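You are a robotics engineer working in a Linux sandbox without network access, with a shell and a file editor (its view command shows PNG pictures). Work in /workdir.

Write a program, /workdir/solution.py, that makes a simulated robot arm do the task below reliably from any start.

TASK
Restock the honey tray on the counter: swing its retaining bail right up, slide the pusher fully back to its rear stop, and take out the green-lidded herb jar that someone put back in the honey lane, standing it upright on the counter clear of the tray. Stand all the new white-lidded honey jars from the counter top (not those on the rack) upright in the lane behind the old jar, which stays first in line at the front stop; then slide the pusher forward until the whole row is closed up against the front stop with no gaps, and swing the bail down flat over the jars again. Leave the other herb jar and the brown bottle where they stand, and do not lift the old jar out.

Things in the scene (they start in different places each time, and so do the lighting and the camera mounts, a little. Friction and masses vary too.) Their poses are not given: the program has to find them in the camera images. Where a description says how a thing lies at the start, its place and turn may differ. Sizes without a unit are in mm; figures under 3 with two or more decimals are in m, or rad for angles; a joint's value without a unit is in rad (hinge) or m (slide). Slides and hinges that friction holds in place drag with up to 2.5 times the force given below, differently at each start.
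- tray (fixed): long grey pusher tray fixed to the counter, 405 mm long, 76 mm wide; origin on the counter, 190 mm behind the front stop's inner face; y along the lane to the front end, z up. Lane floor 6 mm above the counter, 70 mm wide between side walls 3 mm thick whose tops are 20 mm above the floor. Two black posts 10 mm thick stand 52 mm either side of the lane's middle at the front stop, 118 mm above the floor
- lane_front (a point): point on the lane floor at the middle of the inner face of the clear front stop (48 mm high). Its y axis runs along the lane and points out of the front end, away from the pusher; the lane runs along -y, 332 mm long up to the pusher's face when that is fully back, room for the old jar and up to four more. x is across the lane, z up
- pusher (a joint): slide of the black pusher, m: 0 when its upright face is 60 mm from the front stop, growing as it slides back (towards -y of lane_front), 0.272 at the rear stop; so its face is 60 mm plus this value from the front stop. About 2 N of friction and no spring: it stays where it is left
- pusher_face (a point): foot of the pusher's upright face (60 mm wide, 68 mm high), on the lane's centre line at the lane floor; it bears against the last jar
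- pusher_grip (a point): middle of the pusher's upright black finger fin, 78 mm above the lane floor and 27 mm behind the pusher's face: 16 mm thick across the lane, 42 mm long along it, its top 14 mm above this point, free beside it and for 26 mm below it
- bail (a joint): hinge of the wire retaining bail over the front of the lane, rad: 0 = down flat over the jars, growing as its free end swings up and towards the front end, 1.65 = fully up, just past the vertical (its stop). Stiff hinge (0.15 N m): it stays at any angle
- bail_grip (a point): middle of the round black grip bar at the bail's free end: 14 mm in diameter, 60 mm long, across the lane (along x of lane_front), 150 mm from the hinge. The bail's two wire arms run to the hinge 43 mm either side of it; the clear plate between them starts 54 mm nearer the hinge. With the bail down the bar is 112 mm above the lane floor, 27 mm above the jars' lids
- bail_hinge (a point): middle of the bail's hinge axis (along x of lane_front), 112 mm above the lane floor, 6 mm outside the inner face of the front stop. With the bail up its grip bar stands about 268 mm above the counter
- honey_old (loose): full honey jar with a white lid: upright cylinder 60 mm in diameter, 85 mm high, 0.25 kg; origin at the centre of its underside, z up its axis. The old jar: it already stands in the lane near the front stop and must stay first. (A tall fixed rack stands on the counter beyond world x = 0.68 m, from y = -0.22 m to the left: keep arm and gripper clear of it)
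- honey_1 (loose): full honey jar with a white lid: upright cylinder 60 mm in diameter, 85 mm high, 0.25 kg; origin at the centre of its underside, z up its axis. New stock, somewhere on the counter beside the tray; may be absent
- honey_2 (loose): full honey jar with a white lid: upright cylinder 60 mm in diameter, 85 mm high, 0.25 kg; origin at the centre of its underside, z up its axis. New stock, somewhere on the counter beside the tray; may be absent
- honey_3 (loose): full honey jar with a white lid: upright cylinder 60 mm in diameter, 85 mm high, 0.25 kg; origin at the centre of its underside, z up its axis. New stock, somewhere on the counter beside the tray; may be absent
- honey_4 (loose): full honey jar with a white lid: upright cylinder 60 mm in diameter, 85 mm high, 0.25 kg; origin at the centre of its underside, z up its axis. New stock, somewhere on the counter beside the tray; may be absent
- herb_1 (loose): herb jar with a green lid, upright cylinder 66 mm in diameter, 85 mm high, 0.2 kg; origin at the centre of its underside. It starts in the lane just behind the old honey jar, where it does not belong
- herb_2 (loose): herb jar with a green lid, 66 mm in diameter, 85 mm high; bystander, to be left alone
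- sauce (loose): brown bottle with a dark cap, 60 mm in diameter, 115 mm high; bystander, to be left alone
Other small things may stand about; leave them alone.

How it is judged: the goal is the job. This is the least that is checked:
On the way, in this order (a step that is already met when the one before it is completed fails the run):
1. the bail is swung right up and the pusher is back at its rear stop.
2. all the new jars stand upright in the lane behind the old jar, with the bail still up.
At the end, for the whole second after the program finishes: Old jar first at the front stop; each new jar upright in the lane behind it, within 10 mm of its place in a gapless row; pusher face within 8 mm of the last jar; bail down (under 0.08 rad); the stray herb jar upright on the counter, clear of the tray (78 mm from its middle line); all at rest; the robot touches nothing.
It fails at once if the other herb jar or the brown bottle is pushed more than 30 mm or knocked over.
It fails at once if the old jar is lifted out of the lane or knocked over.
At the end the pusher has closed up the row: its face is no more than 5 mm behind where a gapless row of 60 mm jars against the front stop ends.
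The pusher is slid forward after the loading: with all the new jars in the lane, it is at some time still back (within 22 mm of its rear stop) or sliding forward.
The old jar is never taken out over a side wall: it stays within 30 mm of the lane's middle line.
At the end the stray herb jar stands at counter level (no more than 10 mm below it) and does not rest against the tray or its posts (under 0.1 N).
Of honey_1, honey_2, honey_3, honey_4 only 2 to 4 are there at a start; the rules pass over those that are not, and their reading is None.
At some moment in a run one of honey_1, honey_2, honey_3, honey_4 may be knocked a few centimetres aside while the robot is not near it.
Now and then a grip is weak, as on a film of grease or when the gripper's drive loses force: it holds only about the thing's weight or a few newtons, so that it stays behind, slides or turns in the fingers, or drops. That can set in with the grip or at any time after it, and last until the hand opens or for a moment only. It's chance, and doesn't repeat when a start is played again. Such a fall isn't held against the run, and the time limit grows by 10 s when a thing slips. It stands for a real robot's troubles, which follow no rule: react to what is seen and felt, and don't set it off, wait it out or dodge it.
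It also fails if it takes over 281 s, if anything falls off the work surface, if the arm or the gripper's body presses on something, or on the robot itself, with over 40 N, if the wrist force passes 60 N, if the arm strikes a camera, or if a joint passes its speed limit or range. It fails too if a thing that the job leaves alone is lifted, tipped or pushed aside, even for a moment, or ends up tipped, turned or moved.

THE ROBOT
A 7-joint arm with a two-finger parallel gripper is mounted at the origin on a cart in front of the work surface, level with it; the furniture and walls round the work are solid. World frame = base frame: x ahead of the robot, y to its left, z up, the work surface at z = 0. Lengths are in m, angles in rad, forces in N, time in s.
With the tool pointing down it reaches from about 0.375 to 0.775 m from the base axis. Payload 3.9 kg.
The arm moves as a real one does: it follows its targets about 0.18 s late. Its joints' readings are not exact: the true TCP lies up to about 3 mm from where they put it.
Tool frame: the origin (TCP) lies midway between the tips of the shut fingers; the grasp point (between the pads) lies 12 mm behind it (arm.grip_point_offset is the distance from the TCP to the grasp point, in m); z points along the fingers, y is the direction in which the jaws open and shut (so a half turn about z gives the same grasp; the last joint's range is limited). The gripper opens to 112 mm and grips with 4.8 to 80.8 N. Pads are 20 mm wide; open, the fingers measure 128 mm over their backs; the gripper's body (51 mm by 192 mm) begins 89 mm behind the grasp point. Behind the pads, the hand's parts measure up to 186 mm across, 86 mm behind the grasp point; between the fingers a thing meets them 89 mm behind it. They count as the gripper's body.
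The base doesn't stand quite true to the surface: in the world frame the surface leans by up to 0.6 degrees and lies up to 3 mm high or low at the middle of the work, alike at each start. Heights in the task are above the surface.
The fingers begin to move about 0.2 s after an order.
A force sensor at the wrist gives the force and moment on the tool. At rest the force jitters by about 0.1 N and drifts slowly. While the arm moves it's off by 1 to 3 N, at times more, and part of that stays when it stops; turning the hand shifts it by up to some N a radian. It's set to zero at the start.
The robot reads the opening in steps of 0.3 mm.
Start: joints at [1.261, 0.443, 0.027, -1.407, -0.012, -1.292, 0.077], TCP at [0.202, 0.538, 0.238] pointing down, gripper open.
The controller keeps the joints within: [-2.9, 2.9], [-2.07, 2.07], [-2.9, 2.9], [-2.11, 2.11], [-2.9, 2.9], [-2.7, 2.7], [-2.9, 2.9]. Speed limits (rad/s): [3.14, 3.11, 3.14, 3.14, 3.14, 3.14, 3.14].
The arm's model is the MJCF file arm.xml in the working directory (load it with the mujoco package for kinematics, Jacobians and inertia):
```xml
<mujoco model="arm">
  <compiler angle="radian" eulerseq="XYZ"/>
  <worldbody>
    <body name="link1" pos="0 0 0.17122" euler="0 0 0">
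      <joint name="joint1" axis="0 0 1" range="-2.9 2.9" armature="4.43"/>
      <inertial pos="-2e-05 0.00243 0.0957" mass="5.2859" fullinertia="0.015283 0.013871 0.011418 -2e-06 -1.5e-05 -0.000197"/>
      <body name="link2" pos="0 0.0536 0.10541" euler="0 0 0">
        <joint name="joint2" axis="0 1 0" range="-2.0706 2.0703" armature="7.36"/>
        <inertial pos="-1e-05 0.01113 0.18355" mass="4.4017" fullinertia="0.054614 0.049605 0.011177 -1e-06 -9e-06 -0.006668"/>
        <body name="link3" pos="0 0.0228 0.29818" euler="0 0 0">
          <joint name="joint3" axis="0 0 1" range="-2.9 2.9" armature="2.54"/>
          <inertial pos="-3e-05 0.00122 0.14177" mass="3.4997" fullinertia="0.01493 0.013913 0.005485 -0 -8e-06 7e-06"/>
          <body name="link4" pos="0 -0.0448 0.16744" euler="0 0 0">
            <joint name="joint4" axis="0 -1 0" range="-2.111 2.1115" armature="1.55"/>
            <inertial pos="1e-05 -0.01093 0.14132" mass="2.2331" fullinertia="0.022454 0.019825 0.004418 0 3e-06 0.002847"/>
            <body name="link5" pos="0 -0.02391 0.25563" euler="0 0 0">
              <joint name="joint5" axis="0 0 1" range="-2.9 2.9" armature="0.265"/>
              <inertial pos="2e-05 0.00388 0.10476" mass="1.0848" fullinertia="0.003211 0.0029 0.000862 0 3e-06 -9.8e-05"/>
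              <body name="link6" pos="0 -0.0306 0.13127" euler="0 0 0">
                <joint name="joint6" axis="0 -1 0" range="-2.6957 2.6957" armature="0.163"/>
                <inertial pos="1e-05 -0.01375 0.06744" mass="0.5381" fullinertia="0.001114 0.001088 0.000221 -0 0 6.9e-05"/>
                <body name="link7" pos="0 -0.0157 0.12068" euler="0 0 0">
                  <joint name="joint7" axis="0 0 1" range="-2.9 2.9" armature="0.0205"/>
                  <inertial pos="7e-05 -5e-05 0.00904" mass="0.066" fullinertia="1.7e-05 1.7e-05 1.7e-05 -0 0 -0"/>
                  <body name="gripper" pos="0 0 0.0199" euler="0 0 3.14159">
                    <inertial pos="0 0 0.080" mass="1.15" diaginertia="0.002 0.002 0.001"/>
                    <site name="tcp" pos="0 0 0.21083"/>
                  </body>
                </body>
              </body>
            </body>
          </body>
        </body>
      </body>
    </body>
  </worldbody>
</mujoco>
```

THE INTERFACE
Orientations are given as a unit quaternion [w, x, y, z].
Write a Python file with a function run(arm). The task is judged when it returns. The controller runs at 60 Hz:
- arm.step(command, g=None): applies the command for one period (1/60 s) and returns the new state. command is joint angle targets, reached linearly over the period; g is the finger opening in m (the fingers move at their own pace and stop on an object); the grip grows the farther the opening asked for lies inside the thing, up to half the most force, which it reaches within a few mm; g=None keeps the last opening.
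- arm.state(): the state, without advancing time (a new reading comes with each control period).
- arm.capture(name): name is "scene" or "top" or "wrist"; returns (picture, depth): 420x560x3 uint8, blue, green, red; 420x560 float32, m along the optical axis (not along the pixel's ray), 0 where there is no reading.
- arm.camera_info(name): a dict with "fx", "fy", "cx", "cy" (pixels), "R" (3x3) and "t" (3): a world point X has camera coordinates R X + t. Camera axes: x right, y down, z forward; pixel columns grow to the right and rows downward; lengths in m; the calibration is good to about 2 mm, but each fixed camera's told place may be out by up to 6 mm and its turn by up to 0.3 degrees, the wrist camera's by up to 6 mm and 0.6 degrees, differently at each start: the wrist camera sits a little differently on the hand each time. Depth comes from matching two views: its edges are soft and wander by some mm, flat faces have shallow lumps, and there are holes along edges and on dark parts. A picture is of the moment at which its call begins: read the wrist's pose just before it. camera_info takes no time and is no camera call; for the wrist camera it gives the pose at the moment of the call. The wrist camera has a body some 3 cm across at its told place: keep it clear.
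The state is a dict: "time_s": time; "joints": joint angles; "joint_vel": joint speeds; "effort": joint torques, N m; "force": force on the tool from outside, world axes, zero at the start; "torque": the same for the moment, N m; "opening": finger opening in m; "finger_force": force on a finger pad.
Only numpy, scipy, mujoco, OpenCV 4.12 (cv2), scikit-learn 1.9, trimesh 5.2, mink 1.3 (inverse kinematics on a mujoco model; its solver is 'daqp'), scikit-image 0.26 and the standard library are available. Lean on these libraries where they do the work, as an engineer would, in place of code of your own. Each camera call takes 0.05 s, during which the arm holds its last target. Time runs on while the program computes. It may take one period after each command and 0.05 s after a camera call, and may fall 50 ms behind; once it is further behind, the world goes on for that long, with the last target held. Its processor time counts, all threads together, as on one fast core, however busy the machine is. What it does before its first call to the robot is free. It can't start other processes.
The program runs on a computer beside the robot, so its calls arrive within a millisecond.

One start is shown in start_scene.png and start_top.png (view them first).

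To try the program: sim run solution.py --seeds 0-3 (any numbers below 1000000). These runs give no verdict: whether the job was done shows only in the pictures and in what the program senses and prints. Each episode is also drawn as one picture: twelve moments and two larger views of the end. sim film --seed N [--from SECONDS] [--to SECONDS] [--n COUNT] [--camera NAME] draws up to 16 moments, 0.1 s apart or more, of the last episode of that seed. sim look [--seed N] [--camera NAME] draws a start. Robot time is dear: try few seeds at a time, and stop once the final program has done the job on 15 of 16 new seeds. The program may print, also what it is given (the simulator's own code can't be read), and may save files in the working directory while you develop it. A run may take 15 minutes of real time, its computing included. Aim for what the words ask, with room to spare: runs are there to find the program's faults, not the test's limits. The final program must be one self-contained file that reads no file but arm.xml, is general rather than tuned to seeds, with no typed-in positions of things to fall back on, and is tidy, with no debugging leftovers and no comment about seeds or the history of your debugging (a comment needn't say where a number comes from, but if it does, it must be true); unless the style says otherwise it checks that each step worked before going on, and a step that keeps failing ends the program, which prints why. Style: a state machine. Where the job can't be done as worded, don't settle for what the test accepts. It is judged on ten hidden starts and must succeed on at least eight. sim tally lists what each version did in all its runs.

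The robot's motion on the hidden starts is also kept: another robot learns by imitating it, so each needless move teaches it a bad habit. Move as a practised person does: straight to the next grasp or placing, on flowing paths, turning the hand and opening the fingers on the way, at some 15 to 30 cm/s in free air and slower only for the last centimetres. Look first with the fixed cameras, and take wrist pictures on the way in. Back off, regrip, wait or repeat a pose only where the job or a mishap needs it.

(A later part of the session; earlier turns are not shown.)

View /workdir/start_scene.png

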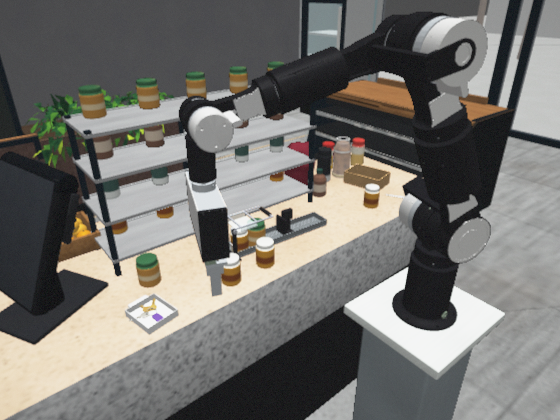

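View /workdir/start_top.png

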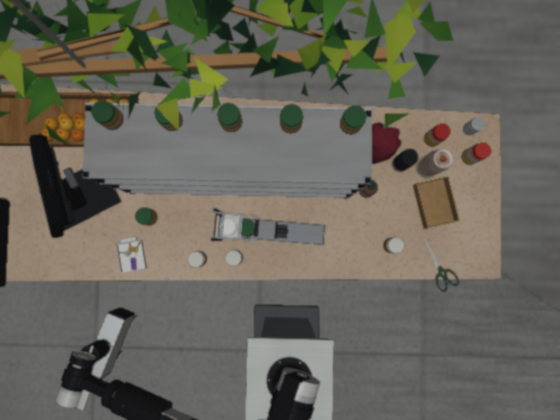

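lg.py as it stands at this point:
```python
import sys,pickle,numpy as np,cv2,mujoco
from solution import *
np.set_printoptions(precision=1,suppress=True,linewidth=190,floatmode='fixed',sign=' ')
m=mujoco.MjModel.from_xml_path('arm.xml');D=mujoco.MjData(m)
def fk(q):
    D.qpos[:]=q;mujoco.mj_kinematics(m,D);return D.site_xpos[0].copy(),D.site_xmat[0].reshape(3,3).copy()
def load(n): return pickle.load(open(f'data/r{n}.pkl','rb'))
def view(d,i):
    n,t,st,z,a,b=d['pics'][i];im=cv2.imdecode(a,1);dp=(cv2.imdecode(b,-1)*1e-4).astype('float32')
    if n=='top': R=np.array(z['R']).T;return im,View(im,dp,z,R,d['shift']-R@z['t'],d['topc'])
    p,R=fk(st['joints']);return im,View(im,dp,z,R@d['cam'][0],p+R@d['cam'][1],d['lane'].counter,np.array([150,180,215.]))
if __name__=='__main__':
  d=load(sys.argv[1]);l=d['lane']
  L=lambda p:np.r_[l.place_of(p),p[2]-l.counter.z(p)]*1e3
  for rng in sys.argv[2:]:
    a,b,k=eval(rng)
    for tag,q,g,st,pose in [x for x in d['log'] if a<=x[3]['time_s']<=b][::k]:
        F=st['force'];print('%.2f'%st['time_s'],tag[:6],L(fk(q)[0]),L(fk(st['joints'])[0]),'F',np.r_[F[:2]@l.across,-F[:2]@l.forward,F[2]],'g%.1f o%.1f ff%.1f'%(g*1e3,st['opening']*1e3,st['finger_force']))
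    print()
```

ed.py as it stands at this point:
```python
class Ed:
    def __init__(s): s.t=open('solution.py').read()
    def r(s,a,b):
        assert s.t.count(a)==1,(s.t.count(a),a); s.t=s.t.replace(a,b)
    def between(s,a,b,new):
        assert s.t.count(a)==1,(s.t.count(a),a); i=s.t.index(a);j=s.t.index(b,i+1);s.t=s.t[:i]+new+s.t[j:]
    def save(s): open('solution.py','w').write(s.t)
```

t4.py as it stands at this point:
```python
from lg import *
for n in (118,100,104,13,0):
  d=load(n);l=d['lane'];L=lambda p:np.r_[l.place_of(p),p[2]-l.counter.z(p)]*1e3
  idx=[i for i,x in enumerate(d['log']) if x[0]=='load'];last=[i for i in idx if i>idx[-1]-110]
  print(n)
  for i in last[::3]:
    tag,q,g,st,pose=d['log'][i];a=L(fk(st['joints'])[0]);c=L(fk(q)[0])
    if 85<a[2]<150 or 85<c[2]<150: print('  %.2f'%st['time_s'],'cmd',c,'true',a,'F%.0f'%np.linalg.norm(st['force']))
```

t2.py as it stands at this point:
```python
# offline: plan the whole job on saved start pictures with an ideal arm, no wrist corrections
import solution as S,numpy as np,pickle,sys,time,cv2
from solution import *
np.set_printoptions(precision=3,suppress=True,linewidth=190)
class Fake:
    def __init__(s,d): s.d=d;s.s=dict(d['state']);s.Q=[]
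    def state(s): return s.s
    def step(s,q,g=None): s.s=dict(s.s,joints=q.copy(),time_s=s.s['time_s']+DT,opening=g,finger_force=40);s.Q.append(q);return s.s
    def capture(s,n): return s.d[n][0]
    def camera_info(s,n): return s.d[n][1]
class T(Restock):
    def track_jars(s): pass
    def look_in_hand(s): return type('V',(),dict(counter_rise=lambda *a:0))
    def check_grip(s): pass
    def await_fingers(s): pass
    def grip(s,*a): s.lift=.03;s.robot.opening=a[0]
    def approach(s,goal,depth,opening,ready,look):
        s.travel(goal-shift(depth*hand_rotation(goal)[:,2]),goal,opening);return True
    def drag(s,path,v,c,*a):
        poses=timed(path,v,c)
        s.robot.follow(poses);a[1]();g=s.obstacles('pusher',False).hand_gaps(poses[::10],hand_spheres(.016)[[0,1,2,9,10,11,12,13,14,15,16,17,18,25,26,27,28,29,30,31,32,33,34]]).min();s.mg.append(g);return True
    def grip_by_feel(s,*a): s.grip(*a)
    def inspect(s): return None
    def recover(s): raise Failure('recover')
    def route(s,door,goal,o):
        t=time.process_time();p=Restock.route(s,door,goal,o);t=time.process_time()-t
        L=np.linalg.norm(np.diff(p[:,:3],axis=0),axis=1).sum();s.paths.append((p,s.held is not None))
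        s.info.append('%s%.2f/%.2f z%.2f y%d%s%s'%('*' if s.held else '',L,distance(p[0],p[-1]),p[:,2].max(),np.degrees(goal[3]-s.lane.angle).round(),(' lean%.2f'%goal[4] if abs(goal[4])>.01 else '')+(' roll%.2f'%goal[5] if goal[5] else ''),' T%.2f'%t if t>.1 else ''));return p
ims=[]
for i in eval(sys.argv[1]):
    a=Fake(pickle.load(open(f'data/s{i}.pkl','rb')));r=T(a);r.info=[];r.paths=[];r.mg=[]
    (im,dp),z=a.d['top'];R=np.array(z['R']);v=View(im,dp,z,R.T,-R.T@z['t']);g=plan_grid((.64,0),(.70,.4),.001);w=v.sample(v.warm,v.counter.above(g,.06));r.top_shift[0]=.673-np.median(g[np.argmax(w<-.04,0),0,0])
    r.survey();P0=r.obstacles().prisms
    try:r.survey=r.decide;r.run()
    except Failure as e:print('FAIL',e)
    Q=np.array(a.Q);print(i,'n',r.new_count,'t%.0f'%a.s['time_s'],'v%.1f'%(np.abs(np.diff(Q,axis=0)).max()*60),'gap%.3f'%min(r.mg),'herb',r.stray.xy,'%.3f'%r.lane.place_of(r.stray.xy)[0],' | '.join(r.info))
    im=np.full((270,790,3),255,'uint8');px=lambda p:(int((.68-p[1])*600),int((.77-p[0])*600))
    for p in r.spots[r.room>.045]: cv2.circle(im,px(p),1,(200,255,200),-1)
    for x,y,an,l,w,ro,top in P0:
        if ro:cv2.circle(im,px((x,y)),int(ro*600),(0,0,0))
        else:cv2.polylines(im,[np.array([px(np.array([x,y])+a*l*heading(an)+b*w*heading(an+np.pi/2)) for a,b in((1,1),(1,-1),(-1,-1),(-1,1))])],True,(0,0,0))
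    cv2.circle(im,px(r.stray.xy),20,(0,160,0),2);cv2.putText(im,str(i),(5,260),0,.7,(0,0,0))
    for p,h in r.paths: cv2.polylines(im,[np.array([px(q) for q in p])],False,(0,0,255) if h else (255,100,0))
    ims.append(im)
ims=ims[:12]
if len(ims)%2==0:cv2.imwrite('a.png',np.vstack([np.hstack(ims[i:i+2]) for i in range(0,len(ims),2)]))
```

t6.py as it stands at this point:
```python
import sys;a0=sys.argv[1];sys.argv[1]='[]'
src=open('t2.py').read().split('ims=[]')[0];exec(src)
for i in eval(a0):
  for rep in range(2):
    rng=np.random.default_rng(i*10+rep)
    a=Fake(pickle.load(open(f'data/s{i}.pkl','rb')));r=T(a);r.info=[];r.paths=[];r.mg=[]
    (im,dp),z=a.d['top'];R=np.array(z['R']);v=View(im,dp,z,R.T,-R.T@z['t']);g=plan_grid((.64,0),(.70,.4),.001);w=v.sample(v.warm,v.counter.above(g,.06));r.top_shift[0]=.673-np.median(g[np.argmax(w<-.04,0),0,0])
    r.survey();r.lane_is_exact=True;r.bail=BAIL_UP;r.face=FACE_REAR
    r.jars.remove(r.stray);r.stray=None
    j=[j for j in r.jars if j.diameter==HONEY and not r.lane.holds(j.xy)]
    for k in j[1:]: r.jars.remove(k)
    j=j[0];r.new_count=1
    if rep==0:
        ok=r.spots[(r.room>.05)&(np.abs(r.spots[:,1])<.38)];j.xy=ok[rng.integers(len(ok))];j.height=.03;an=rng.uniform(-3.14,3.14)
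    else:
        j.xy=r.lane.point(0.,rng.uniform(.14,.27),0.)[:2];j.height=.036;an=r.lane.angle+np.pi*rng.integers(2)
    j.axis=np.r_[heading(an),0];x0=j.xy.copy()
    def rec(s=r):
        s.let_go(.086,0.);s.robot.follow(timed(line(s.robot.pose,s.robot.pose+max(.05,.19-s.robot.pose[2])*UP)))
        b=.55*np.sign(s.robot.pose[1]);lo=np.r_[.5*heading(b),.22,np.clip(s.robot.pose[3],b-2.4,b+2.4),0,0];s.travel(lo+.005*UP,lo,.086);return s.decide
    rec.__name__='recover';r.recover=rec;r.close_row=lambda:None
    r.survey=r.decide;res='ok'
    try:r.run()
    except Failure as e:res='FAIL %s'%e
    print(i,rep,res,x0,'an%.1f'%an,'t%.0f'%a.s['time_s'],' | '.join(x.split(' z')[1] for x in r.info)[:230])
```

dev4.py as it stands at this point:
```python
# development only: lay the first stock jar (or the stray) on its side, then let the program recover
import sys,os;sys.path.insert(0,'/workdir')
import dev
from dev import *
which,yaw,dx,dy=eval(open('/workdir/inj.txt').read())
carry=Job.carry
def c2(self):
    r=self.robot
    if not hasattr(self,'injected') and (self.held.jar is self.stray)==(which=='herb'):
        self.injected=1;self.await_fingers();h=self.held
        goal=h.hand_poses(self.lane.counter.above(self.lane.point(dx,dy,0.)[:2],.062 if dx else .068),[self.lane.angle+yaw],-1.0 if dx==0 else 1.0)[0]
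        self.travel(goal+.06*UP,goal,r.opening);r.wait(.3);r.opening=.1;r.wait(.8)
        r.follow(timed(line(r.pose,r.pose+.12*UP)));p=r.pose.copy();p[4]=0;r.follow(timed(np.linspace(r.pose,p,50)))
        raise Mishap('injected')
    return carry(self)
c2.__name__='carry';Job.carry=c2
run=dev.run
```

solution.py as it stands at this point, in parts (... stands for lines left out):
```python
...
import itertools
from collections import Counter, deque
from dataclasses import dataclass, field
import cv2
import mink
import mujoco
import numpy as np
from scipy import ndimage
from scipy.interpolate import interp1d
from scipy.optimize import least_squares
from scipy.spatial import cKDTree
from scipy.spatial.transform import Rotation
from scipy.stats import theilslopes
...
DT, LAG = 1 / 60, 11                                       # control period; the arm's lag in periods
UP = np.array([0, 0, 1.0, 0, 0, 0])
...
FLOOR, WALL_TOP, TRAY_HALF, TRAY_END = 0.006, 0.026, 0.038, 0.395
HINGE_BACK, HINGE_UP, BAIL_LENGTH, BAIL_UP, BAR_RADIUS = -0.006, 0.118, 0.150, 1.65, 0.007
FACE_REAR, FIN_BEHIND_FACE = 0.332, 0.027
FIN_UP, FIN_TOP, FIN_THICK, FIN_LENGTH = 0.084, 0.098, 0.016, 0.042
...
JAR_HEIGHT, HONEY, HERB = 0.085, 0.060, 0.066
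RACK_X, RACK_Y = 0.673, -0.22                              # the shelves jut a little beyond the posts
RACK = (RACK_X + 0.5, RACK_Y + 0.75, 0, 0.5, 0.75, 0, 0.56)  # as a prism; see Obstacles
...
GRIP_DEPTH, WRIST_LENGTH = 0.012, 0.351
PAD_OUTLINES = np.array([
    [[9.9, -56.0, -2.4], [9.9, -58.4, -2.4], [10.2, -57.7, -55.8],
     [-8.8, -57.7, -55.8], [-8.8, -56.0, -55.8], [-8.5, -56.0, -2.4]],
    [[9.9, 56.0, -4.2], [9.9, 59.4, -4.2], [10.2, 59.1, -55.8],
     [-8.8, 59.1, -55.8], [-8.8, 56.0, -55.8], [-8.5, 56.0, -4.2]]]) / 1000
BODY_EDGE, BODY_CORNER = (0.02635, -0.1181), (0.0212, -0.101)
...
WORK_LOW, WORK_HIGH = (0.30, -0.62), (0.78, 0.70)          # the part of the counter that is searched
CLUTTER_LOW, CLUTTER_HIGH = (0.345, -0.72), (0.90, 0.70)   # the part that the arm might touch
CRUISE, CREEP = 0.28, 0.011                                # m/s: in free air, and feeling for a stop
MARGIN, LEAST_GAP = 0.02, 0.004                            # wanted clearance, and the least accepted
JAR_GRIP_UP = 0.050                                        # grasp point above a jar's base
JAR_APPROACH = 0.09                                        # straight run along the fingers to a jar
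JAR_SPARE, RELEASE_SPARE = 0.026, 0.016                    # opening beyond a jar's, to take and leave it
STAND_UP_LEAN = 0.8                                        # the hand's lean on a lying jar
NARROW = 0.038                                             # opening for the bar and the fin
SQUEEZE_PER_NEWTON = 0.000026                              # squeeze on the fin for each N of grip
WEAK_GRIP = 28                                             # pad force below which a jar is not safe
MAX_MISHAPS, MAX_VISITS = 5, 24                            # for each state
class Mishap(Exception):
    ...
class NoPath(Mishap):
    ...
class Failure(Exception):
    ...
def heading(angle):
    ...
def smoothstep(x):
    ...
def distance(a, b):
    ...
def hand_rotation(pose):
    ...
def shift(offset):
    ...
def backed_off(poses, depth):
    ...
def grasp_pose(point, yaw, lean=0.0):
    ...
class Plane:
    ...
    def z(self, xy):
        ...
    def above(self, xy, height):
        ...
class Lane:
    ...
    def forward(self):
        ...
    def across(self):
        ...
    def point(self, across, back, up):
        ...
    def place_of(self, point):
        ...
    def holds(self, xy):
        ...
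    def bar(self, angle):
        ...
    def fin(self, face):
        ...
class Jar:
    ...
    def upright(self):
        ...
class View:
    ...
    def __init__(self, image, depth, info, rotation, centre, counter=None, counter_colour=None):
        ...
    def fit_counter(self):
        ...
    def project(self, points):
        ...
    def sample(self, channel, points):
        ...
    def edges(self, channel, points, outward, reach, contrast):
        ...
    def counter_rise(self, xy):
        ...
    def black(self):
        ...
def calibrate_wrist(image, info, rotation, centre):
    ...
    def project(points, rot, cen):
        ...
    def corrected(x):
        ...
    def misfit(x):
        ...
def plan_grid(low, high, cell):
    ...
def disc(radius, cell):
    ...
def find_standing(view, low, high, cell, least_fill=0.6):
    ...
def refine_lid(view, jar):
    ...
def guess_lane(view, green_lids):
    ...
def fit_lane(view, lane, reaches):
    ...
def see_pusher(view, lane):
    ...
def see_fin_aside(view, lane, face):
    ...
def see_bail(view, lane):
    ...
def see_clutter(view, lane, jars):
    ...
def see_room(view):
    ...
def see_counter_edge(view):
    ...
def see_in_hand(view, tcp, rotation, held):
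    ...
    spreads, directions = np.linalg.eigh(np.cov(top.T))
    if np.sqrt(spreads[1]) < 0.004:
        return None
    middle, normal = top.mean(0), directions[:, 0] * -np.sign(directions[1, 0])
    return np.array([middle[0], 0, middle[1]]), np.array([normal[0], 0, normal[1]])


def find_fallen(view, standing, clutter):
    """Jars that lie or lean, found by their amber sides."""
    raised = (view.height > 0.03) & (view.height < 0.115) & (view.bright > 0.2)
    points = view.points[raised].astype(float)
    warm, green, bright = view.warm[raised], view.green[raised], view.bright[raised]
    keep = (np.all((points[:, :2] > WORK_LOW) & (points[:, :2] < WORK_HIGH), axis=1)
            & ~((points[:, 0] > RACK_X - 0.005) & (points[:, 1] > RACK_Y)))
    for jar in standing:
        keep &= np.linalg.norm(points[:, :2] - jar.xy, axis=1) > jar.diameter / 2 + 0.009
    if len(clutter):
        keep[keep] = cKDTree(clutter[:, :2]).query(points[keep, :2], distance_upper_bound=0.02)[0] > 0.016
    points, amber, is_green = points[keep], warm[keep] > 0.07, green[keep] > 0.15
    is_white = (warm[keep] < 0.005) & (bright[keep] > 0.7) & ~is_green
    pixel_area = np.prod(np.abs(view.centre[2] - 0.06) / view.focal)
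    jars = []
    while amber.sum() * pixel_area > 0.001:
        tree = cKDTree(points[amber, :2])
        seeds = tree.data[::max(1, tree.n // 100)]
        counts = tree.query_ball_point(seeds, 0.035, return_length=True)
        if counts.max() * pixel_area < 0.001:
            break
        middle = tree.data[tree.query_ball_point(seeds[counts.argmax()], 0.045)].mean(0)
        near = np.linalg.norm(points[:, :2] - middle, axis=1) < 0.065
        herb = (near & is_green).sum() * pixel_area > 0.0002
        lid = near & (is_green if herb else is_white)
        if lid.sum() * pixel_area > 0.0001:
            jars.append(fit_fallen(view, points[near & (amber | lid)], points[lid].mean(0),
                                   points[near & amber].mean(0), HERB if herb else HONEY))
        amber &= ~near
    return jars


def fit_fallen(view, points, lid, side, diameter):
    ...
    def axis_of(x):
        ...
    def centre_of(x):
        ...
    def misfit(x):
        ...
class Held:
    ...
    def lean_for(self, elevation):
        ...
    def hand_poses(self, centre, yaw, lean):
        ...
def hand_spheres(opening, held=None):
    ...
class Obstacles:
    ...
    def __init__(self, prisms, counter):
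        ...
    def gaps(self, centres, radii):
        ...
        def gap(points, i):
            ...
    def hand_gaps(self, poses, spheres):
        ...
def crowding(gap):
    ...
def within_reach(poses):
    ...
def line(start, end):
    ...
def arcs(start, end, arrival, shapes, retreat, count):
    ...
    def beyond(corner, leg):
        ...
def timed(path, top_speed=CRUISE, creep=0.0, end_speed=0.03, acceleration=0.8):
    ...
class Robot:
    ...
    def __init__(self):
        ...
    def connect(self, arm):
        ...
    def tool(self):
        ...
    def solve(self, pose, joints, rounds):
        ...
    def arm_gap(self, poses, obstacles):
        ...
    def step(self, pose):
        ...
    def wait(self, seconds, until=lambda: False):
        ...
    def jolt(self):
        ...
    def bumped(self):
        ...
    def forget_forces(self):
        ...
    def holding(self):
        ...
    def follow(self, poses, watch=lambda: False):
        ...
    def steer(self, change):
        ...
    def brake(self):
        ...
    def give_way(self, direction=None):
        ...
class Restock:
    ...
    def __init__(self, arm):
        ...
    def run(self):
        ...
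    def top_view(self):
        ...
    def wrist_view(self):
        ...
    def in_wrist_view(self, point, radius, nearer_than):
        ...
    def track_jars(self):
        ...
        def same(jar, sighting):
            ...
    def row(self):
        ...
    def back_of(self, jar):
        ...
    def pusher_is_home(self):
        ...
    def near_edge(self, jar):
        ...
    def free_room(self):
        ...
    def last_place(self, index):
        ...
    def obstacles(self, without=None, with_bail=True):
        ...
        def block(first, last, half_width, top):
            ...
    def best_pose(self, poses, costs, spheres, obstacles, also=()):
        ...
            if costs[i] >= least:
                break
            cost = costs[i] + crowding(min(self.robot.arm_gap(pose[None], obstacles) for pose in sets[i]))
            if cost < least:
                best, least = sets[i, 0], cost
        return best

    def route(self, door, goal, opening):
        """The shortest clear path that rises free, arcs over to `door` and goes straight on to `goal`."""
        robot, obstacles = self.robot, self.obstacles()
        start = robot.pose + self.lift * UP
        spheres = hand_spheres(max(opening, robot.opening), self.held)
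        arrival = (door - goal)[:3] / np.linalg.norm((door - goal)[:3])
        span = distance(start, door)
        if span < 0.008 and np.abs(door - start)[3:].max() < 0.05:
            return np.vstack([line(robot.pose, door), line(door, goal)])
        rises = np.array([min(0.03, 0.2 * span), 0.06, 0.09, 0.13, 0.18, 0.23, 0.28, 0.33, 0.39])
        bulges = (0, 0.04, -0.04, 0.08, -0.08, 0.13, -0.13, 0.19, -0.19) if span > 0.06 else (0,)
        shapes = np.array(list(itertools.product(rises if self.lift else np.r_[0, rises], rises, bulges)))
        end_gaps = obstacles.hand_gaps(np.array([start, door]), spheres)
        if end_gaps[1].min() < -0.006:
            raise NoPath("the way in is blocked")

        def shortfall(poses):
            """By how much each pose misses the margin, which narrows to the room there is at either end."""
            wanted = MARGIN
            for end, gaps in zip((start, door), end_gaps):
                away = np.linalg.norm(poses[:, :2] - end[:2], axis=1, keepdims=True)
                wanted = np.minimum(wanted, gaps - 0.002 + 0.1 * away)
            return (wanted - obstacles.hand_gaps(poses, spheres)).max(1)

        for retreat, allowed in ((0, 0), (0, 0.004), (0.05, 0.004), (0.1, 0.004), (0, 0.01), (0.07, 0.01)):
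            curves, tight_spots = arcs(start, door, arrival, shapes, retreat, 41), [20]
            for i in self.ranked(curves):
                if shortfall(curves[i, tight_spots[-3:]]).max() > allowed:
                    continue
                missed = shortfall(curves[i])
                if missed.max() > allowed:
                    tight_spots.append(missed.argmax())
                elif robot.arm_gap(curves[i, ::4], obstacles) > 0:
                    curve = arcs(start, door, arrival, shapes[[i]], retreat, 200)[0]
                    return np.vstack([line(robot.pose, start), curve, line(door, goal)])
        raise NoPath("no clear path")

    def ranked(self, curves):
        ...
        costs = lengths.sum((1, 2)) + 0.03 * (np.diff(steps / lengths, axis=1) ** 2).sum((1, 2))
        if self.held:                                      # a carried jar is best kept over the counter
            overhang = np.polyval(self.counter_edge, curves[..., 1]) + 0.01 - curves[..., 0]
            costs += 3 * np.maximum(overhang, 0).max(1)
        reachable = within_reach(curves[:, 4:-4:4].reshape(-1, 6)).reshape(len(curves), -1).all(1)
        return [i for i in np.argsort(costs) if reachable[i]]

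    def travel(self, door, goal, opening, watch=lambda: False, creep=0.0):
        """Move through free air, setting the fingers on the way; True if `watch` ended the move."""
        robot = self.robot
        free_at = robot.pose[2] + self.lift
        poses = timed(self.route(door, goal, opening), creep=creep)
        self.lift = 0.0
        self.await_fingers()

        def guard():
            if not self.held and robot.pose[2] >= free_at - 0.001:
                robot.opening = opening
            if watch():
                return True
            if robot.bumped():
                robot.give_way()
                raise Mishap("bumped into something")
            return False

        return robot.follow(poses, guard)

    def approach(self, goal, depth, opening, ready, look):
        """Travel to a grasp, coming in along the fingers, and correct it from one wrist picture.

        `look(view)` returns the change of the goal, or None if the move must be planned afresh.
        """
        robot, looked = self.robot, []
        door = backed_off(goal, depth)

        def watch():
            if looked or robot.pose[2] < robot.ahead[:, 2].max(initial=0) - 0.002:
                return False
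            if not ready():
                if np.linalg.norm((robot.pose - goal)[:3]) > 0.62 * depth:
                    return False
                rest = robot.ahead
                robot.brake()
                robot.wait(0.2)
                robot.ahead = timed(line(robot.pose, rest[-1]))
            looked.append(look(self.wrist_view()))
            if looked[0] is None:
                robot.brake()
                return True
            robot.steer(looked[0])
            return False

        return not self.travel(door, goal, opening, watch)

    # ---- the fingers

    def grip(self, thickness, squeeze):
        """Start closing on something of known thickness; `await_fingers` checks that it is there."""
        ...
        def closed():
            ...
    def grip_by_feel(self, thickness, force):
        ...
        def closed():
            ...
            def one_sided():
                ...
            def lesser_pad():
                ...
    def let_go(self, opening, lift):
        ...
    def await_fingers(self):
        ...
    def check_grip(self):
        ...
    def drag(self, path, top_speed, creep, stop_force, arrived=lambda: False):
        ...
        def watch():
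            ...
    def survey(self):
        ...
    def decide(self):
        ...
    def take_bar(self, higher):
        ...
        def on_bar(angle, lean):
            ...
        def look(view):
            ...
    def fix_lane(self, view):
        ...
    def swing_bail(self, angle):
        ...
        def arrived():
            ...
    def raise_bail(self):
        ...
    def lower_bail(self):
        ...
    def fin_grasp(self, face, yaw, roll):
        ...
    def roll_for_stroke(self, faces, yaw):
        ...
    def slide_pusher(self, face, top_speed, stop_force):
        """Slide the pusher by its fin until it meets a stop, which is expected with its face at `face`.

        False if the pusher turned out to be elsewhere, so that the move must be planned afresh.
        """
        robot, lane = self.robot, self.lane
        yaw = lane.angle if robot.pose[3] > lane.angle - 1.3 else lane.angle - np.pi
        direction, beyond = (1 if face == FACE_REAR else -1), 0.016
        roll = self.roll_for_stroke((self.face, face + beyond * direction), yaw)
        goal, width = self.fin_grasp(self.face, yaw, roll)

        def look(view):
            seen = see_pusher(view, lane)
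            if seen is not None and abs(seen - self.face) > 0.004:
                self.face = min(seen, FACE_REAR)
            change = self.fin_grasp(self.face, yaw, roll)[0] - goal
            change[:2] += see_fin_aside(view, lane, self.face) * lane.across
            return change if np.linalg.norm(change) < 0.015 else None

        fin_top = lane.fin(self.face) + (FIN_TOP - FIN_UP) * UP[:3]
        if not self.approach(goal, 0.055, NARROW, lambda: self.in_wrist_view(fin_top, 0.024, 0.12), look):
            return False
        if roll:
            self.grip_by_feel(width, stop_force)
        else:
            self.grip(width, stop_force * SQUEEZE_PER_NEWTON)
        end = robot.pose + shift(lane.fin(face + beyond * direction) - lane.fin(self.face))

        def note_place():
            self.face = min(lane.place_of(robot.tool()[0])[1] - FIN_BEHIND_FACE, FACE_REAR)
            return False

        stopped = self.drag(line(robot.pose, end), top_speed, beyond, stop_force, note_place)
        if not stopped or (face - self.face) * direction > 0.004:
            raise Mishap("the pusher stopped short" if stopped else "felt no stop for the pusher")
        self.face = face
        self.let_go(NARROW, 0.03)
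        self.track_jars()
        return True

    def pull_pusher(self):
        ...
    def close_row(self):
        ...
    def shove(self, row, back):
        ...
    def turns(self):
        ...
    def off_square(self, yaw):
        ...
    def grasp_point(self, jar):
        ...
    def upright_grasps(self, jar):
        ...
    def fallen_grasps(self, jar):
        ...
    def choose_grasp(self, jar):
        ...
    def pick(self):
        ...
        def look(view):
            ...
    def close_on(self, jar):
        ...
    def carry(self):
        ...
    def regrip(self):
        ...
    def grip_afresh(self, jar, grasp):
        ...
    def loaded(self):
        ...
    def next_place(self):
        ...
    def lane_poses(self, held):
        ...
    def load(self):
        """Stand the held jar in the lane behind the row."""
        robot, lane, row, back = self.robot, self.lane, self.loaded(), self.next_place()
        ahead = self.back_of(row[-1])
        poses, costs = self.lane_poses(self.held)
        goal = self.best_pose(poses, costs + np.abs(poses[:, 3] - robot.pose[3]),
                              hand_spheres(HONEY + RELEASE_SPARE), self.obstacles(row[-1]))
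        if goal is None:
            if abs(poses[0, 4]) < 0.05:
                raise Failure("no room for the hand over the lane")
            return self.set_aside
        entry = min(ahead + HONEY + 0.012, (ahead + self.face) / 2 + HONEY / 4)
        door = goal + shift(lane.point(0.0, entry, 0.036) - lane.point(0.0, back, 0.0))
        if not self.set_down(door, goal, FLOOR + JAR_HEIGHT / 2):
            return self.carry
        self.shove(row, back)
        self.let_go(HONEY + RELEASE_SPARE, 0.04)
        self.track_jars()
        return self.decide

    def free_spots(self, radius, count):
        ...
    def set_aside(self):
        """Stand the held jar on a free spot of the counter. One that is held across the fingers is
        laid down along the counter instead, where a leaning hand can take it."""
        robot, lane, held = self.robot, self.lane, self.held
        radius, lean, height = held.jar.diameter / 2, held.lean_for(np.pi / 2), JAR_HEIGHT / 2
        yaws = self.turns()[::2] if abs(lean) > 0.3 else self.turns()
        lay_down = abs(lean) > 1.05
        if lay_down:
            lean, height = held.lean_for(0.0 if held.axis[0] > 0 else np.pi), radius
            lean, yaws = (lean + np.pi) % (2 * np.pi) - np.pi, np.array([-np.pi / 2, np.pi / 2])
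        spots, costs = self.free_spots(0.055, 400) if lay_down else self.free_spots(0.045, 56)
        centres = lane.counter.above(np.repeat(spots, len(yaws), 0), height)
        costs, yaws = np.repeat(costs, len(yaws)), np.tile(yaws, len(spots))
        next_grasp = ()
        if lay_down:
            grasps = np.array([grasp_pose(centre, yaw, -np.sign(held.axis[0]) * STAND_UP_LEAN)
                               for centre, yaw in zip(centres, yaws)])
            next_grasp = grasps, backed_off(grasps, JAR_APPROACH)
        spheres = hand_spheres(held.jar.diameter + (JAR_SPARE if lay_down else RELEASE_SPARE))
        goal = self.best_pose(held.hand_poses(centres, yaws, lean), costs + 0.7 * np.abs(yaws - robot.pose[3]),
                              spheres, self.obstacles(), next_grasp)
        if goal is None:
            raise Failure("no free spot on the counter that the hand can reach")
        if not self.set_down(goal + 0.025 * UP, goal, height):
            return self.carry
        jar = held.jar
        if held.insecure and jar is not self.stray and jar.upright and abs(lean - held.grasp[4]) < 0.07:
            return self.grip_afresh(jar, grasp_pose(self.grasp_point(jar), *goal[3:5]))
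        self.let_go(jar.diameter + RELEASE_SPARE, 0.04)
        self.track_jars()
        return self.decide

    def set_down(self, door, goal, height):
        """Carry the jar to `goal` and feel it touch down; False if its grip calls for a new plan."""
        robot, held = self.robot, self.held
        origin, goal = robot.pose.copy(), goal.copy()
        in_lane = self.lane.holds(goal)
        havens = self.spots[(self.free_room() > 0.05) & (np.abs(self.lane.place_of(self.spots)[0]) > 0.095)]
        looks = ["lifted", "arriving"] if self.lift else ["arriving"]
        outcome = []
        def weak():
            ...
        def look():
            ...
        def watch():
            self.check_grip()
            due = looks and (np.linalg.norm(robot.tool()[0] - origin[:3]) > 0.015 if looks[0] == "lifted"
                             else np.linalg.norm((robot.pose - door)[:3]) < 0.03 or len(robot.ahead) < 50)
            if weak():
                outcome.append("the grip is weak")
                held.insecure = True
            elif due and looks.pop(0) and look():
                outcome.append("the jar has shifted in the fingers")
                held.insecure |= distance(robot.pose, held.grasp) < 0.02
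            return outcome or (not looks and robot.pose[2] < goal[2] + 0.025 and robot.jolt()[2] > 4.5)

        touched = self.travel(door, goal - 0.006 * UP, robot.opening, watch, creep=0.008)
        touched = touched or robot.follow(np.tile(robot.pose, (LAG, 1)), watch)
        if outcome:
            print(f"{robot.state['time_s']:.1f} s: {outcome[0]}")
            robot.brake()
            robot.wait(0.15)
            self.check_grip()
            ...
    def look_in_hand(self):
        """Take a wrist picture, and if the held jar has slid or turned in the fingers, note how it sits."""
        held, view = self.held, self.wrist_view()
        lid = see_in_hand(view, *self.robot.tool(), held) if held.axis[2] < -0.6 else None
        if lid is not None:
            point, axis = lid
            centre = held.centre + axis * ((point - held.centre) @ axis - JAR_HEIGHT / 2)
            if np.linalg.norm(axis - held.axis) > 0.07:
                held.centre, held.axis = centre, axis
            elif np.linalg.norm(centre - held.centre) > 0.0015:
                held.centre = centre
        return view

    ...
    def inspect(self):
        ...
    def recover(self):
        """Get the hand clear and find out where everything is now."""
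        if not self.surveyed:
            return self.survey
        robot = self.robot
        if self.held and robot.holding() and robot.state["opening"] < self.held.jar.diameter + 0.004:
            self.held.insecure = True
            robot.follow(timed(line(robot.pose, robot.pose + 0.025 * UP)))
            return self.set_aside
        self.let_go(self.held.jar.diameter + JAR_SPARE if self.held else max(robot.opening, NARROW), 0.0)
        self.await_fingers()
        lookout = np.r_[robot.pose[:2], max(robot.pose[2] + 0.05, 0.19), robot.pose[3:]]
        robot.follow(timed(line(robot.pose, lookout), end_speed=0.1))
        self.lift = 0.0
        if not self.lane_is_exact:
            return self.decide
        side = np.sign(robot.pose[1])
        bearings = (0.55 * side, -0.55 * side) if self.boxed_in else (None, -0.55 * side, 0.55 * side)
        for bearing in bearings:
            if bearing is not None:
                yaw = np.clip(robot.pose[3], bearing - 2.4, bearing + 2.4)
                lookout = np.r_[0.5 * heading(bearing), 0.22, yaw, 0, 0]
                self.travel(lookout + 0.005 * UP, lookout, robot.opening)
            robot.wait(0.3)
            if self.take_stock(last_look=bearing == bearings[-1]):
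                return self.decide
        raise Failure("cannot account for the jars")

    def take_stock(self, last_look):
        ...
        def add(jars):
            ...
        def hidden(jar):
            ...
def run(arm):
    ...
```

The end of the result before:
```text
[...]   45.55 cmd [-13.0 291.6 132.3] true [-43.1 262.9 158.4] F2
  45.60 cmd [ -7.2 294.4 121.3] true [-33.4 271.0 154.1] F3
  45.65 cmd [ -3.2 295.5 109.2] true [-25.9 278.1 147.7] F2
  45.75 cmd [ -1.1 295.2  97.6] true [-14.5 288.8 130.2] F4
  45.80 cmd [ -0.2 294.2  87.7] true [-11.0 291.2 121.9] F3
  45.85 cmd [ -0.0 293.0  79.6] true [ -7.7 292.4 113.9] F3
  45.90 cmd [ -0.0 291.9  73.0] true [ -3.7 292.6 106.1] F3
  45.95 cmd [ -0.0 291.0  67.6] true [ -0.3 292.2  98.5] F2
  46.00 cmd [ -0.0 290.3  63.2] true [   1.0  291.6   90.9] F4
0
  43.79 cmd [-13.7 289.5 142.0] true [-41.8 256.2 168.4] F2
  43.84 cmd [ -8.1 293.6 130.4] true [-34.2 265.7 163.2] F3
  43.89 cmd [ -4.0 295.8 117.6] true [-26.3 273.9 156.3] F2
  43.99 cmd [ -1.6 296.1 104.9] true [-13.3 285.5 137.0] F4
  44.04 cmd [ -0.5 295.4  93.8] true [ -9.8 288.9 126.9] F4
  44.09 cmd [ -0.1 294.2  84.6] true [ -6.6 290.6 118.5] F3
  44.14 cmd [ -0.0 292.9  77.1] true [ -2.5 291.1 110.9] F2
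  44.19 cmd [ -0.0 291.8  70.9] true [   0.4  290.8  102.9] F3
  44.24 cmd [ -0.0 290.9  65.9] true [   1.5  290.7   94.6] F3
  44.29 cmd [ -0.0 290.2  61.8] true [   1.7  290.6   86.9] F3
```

```bash
cd /workdir && python lg.py 118 55.9,56.8,2 65.6,66.6,4; python - <<'EOF'
from lg import *
d=load(118);o=[]
for i,p in enumerate(d['pics']):
    if p[0]=='wrist' and 53<p[2]['time_s']<67: print(i,p[1],p[2]['time_s']);o.append(cv2.resize(view(d,i)[0],None,fx=.6,fy=.6))
while len(o)%4:o.append(0*o[0])
cv2.imwrite('b.png',np.vstack([np.hstack(o[i:i+4]) for i in range(0,len(o),4)]))
EOF
```

View /workdir/b.png

```text
55.91 load [-53.2 220.6 180.2] [-75.4 173.4 187.0] F [-0.8  0.0 -3.4] g57.0 o59.5 ff40.4
55.94 load [-49.0 228.8 179.0] [-71.7 181.8 186.0] F [-1.3  0.0 -3.2] g57.0 o59.5 ff40.4
55.98 load [-44.6 236.9 177.5] [-67.9 190.1 184.9] F [-0.6 -0.5 -3.6] g57.0 o59.5 ff40.4
56.01 load [-40.1 244.8 175.4] [-63.9 198.4 183.9] F [-0.4  0.3 -3.7] g57.0 o59.5 ff40.4
56.04 load [-35.6 252.5 172.7] [-59.9 206.6 182.8] F [ 1.1 -0.2 -4.3] g57.0 o59.5 ff40.4
56.08 load [-31.0 259.9 169.4] [-55.6 214.8 181.5] F [ 0.7 -1.0 -3.8] g57.0 o59.5 ff40.4
56.11 load [-26.4 266.9 165.3] [-51.3 222.8 180.0] F [ 0.1 -0.9 -2.3] g57.0 o59.5 ff40.4
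56.14 load [-21.9 273.4 160.4] [-46.8 230.7 178.2] F [ 0.3  0.4 -2.2] g57.0 o59.5 ff40.4
56.17 load [-17.6 279.3 154.6] [-42.2 238.4 175.9] F [ 0.4  0.3 -3.0] g57.0 o59.5 ff40.4
56.21 load [-13.6 284.4 147.9] [-37.6 245.9 173.1] F [ 0.2  1.4 -2.7] g57.0 o59.5 ff40.4
56.24 load [-10.0 288.5 140.3] [-33.0 253.1 169.7] F [ 0.1  1.7 -1.9] g57.0 o59.5 ff40.4
56.27 load [ -7.0 291.7 132.1] [-28.4 259.8 165.5] F [ 0.1  0.3 -1.5] g57.0 o59.5 ff40.4
56.31 load [ -4.6 293.8 123.4] [-24.0 266.1 160.5] F [ 0.3  0.6 -1.9] g57.0 o59.5 ff40.4
56.34 load [ -2.8 295.0 114.7] [-19.9 271.7 154.7] F [ 1.5  1.1 -2.6] g57.0 o59.5 ff40.4
56.38 load [ -1.5 295.4 106.2] [-16.1 276.6 148.1] F [ 0.3  0.8 -2.5] g57.0 o59.5 ff40.4
56.46 load [ -0.7 295.2  98.5] [ -8.8 285.2 129.7] F [-3.9  3.9 16.6] g57.0 o59.5 ff40.4
56.49 load [ -3.7 290.8 110.8] [ -6.4 288.0 123.8] F [-2.0  6.7 16.0] g57.0 o59.5 ff40.4
56.52 recove [ -7.5 286.6 126.7] [ -4.2 289.7 118.7] F [-0.3  4.9 11.2] g57.0 o59.5 ff40.4
56.56 recove [ -7.5 286.6 126.9] [ -2.9 290.4 115.2] F [ 2.9  7.0  6.5] g57.0 o59.5 ff40.4
56.59 recove [ -7.5 286.6 127.6] [ -3.2 290.1 114.8] F [-0.9 -0.3 -1.4] g57.0 o59.5 ff40.4
56.62 recove [ -7.5 286.6 129.0] [ -3.8 289.8 115.7] F [-0.4  0.4 -4.9] g57.0 o59.5 ff40.4
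56.66 recove [ -7.5 286.6 131.1] [ -5.0 289.4 117.6] F [ 0.0  1.1 -3.4] g57.0 o59.5 ff40.4
56.69 recove [ -7.5 286.6 133.8] [ -6.1 288.8 119.8] F [-0.2 -0.1 -3.1] g57.0 o59.5 ff40.4
56.73 recove [ -7.5 286.6 136.7] [ -7.2 288.3 122.1] F [-0.4 -0.3 -3.5] g57.0 o59.5 ff40.4
56.76 recove [ -7.5 286.6 139.5] [ -8.4 287.9 124.4] F [-0.6  0.4 -3.4] g57.0 o59.5 ff40.4
56.79 recove [ -7.5 286.6 142.0] [ -9.3 287.6 126.8] F [-1.4  0.3 -3.4] g57.0 o59.5 ff40.4

65.61 load [ -0.0 291.5  73.2] [   3.5  291.8  101.2] F [ 0.3  0.7 -2.9] g57.0 o59.5 ff40.4
65.67 load [ -0.0 290.4  67.8] [   2.7  291.6   90.6] F [-0.4 -1.0 -2.1] g57.0 o59.5 ff40.4
65.74 load [ -0.0 289.6  63.5] [   2.0  291.5   81.8] F [-0.2 -0.8 -3.2] g57.0 o59.5 ff40.4
65.81 load [ -0.0 289.0  59.9] [   1.7  291.7   74.8] F [ 0.2 -0.5 -3.6] g57.0 o59.5 ff40.4
65.88 load [ -0.0 288.5  57.0] [   1.1  291.7   68.9] F [-0.4  0.4 -2.6] g57.0 o59.5 ff40.4
65.94 load [ -0.0 288.1  54.8] [   0.6  291.2   64.1] F [ 0.2 -0.1 -2.6] g57.0 o59.5 ff40.4
66.01 load [ -0.0 287.8  53.1] [   0.4  290.2   60.3] F [ 0.0  0.1 -2.8] g57.0 o59.5 ff40.4
66.08 load [ -0.0 287.6  51.8] [   0.3  289.3   57.2] F [ 0.0  0.1 -3.4] g57.0 o59.5 ff40.4
66.14 load [ -0.0 287.4  50.8] [   0.3  288.6   54.9] F [-0.0 -0.2 -2.9] g57.0 o59.5 ff40.4
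66.21 load [ -0.0 287.3  50.0] [   0.2  288.1   53.2] F [-0.2 -0.2 -3.0] g57.0 o59.5 ff40.4
66.28 load [ -0.0 287.2  49.2] [   0.2  287.7   51.8] F [ 0.1 -0.1 -3.0] g57.0 o59.5 ff40.4
66.34 load [ -0.0 287.0  48.5] [   0.2  287.5   50.8] F [-0.3  0.0 -2.6] g57.0 o59.5 ff40.4
66.41 load [ -0.0 286.9  47.8] [   0.2  287.4   50.1] F [-0.9  1.4  9.8] g57.0 o59.5 ff40.4
66.53 close_ [   0.0  286.9   50.1] [   0.2  287.4   50.0] F [-1.1  0.3 14.5] g76.0 o59.5 ff40.4
66.59 close_ [ -0.0 286.9  50.1] [   0.2  287.4   50.0] F [-0.9  0.4 14.2] g76.0 o59.5 ff40.4

37 load 53.8417
38 load 56.375
39 set_aside 58.0
40 set_aside 58.3667
41 set_aside 58.4333
43 pick 61.4167
45 load 63.2583
46 load 65.3417
```

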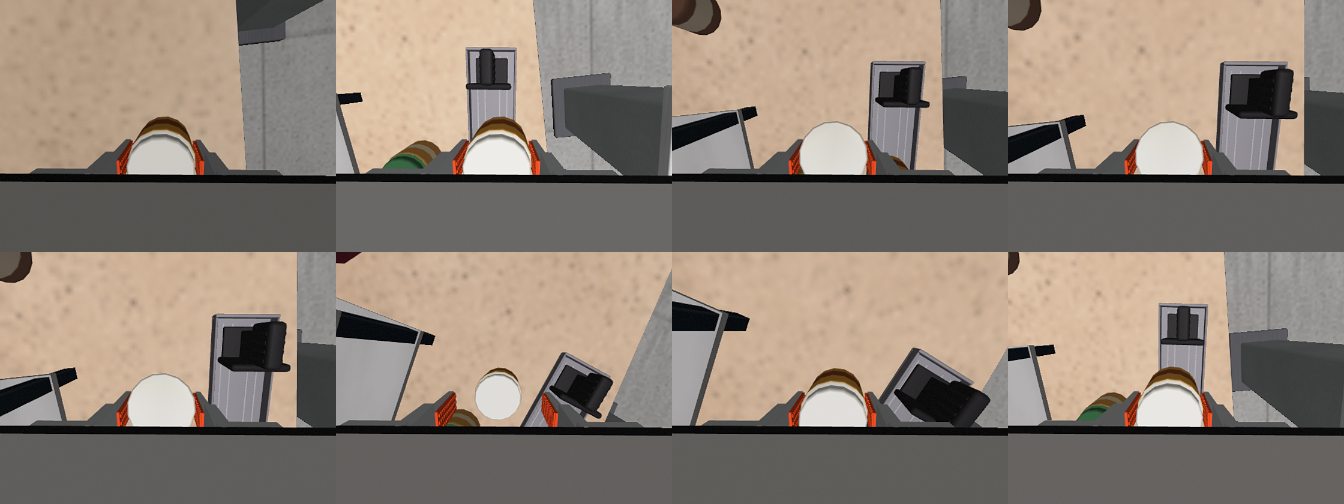

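```bash
cd /workdir && cat > e.py <<'EOF'
from ed import Ed
e=Ed()
e.r('''    def route(self, door, goal, opening):
        """The shortest clear path that rises free, arcs over to `door` and goes straight on to `goal`."""
''','''    def route(self, way_in, opening):
        """The shortest clear path that rises free, arcs over to the first pose of `way_in`, its door,
        and goes on through the others in straight lines."""
''')
e.r('''        arrival = (door - goal)[:3] / np.linalg.norm((door - goal)[:3])
''','''        door, inside = way_in[0], [line(a, b) for a, b in zip(way_in, way_in[1:])]
        arrival = (door - way_in[1])[:3] / np.linalg.norm((door - way_in[1])[:3])
''')
e.r("np.vstack([line(robot.pose, door), line(door, goal)])","np.vstack([line(robot.pose, door), *inside])")
e.r("curve, line(door, goal)])","curve, *inside])")
e.r("def travel(self, door, goal, opening,","def travel(self, way_in, opening,")
e.r("self.route(door, goal, opening)","self.route(way_in, opening)")
e.r("self.travel(door, goal, opening, watch)","self.travel([door, goal], opening, watch)")
e.r("self.travel(door, goal - 0.006 * UP, robot.opening,","self.travel([*way_in, goal - 0.006 * UP], robot.opening,")
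e.r("self.travel(lookout + 0.005 * UP, lookout, robot.opening)","self.travel([lookout + 0.005 * UP, lookout], robot.opening)")
e.r('''    def set_down(self, door, goal, height):
        """Carry the jar to `goal` and feel it touch down; False if its grip calls for a new plan."""''','''    def set_down(self, way_in, goal, height):
        """Carry the jar through `way_in` to `goal` and feel it touch down; False if its grip calls
        for a new plan."""''')
e.r("np.linalg.norm((robot.pose - door)[:3]) < 0.03","np.linalg.norm((robot.pose - way_in[-1])[:3]) < 0.03")
e.r("self.set_down(goal + 0.025 * UP, goal, height)","self.set_down([goal + 0.025 * UP], goal, height)")
e.r('''        door = goal + shift(lane.point(0.0, entry, 0.036) - lane.point(0.0, back, 0.0))
        if not self.set_down(door, goal,''','''        places = [(entry, 0.036)]
        if lane.place_of(robot.pose)[1] < entry or self.face - entry < HONEY:
            # The lagging arm cuts corners, so the jar is lined up with its place above the row's lids.
            places.insert(0, (min(entry + 0.01, self.face - HONEY / 2 - 0.008), JAR_HEIGHT + 0.025))
        way_in = [goal + shift(lane.point(0.0, *place) - lane.point(0.0, back, 0.0)) for place in places]
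        if not self.set_down(way_in, goal,''')
e.r("(face - self.face) * direction > 0.004:","(face - self.face) * direction > (0.01 if face == FACE_REAR else 0.004):")
e.r('''def find_fallen(''','''def see_side_in_hand(view, tcp, rotation):
    """The held jar's axis in the tool frame, from its amber side; None if too little of that shows."""
    points = (view.points[(view.warm > 0.05) & (view.depth > 0.09) & (view.depth < 0.27)] - tcp) @ rotation
    points = points[(np.abs(points[:, 1]) < 0.008) & (np.abs(points[:, 0] - 0.035) < 0.035)
                    & (np.abs(points[:, 2]) < 0.04)]
    if len(points) < 300 or np.ptp(points[:, 2]) < 0.02:
        return None
    points = points[::len(points) // 150]
    slope = theilslopes(points[:, 0], points[:, 2])[0]
    return -np.array([slope, 0, 1]) / np.hypot(slope, 1)


def find_fallen(''')
e.r('''        lid = see_in_hand(view, *self.robot.tool(), held) if held.axis[2] < -0.6 else None
        if lid is not None:
''','''        if held.axis[2] > -0.6:
            return view
        lid = see_in_hand(view, *self.robot.tool(), held)
        if lid is None:
            axis = see_side_in_hand(view, *self.robot.tool())
            if axis is not None and np.linalg.norm(axis - held.axis) > 0.15:
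                held.axis = axis
        else:
''')
e.r('''            robot.follow(timed(line(robot.pose, robot.pose + 0.025 * UP)))
''','''            robot.follow(timed(line(robot.pose, robot.pose + 0.025 * UP)))
            self.look_in_hand()
''')
e.save()
EOF
python e.py
sed -i 's/def route(s,door,goal,o):/def route(s,w,o):\n        goal=w[-1]/; s/Restock.route(s,door,goal,o)/Restock.route(s,w,o)/; s/s.travel(goal-shift(depth\*hand_rotation(goal)\[:,2\]),goal,opening)/s.travel([backed_off(goal,depth),goal],opening)/' t2.py
sed -i 's/s.travel(lo+.005\*UP,lo,.086)/s.travel([lo+.005*UP,lo],.086)/' t6.py; sed -i 's/self.travel(goal+.06\*UP,goal,r.opening)/self.travel([goal+.06*UP,goal],r.opening)/' dev4.py
cat > t4.py <<'EOF'
from lg import *
for n in (13,24,25,118,103,104,9,60):
  d=load(n);o=[]
  for i,p in enumerate(d['pics']):
    if p[0]=='wrist' and p[1] in('load','set_aside'):
        v=view(d,i)[1];t,R=fk(p[2]['joints']);dia=HERB if p[2]['opening']>.063 else HONEY
        h=Held(Jar(np.zeros(2),dia),np.array([0,0,-.005]),np.array([0,0,-1.]),None)
        lid=see_in_hand(v,t,R,h);s=see_side_in_hand(v,t,R);f=lambda a:'-' if a is None else '%.2f'%np.arctan2(a[0],-a[2])
        o.append('%s/%s/%s'%(f(R[2]),f(lid and lid[1]),f(s)))
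  print(n,' '.join(o))
EOF
python t4.py
(timeout 1500 python t2.py "range(0,27)" > o0.txt &  timeout 1500 python t2.py "range(27,54)" > o1.txt & timeout 1500 python t2.py "range(54,80)" >o2.txt; wait); grep -h "FAIL\| s, " o?.txt; cat o?.txt | wc -l; cat o?.txt | grep -o " t[0-9]* " | tr -d ' t' | awk '{s+=$1}END{print s/NR}'; grep -oh "T[0-9.]*" o?.txt | sort | tail -3
```

```text
13 0.00/-0.00/0.00 0.00/-0.01/-0.00 0.00/0.00/-0.00 0.00/0.00/0.00 -0.24/-0.25/-0.26 -0.25/-0.23/-0.26 -0.01/-0.00/-0.00 0.00/-0.01/-0.01 0.01/-0.01/-0.01 0.00/-0.00/-0.00
24 0.00/-0.00/-0.00 0.00/0.00/0.00 -0.63/0.84/- 0.97/0.84/- 0.24/0.26/- 0.25/0.25/- 0.01/0.01/0.00 -0.00/0.00/-0.00
25 -0.00/-0.00/-0.00 0.00/-0.00/-0.01 0.83/-/-0.75 -0.60/-/-0.74
118 0.00/0.00/0.00 0.00/0.00/-0.01 0.01/0.00/-0.00 -0.00/0.00/-0.00 0.01/0.00/0.01 0.00/-0.00/0.00 -0.01/0.00/0.00 -0.00/0.01/0.01 -0.01/0.01/0.01 0.00/0.02/0.01 -0.01/0.00/-0.00 -0.00/0.00/0.00 0.01/0.01/0.00 -0.00/0.02/0.00 -0.00/0.36/- -0.00/0.36/- -0.00/0.36/- -0.01/0.02/0.01 0.00/-0.00/-0.00
103 -0.00/0.00/0.01 -0.00/0.00/0.00 -0.01/0.00/0.01 0.00/-0.00/0.00 0.01/0.00/0.01 0.00/-0.00/0.00 -0.01/0.00/0.01 0.00/0.00/0.00
104 0.00/-0.00/- 0.00/0.00/-0.00 -0.00/-0.00/-0.00 0.01/-0.00/-0.01 -0.00/-0.00/-0.01 0.26/0.25/- 0.25/0.25/- -0.00/-0.00/-0.01 0.00/-0.01/-0.01 0.01/-0.00/0.00 0.00/0.00/-0.01
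9 0.00/-0.00/-0.01 -0.00/-0.01/-0.01 -0.26/-0.25/-0.25 0.26/0.25/- 0.25/0.25/- 0.01/0.00/-0.00 -0.00/-0.01/-0.00
60 0.00/0.01/-0.01 0.00/0.01/-0.00 0.01/0.01/-0.01 0.00/0.01/-0.00 0.01/0.00/-0.01 -0.00/0.01/-0.01 -0.00/-0.00/-0.01 -0.01/0.00/-0.01 0.00/0.00/-0.00
80
50.6
T0.13
T0.23
T0.50
```

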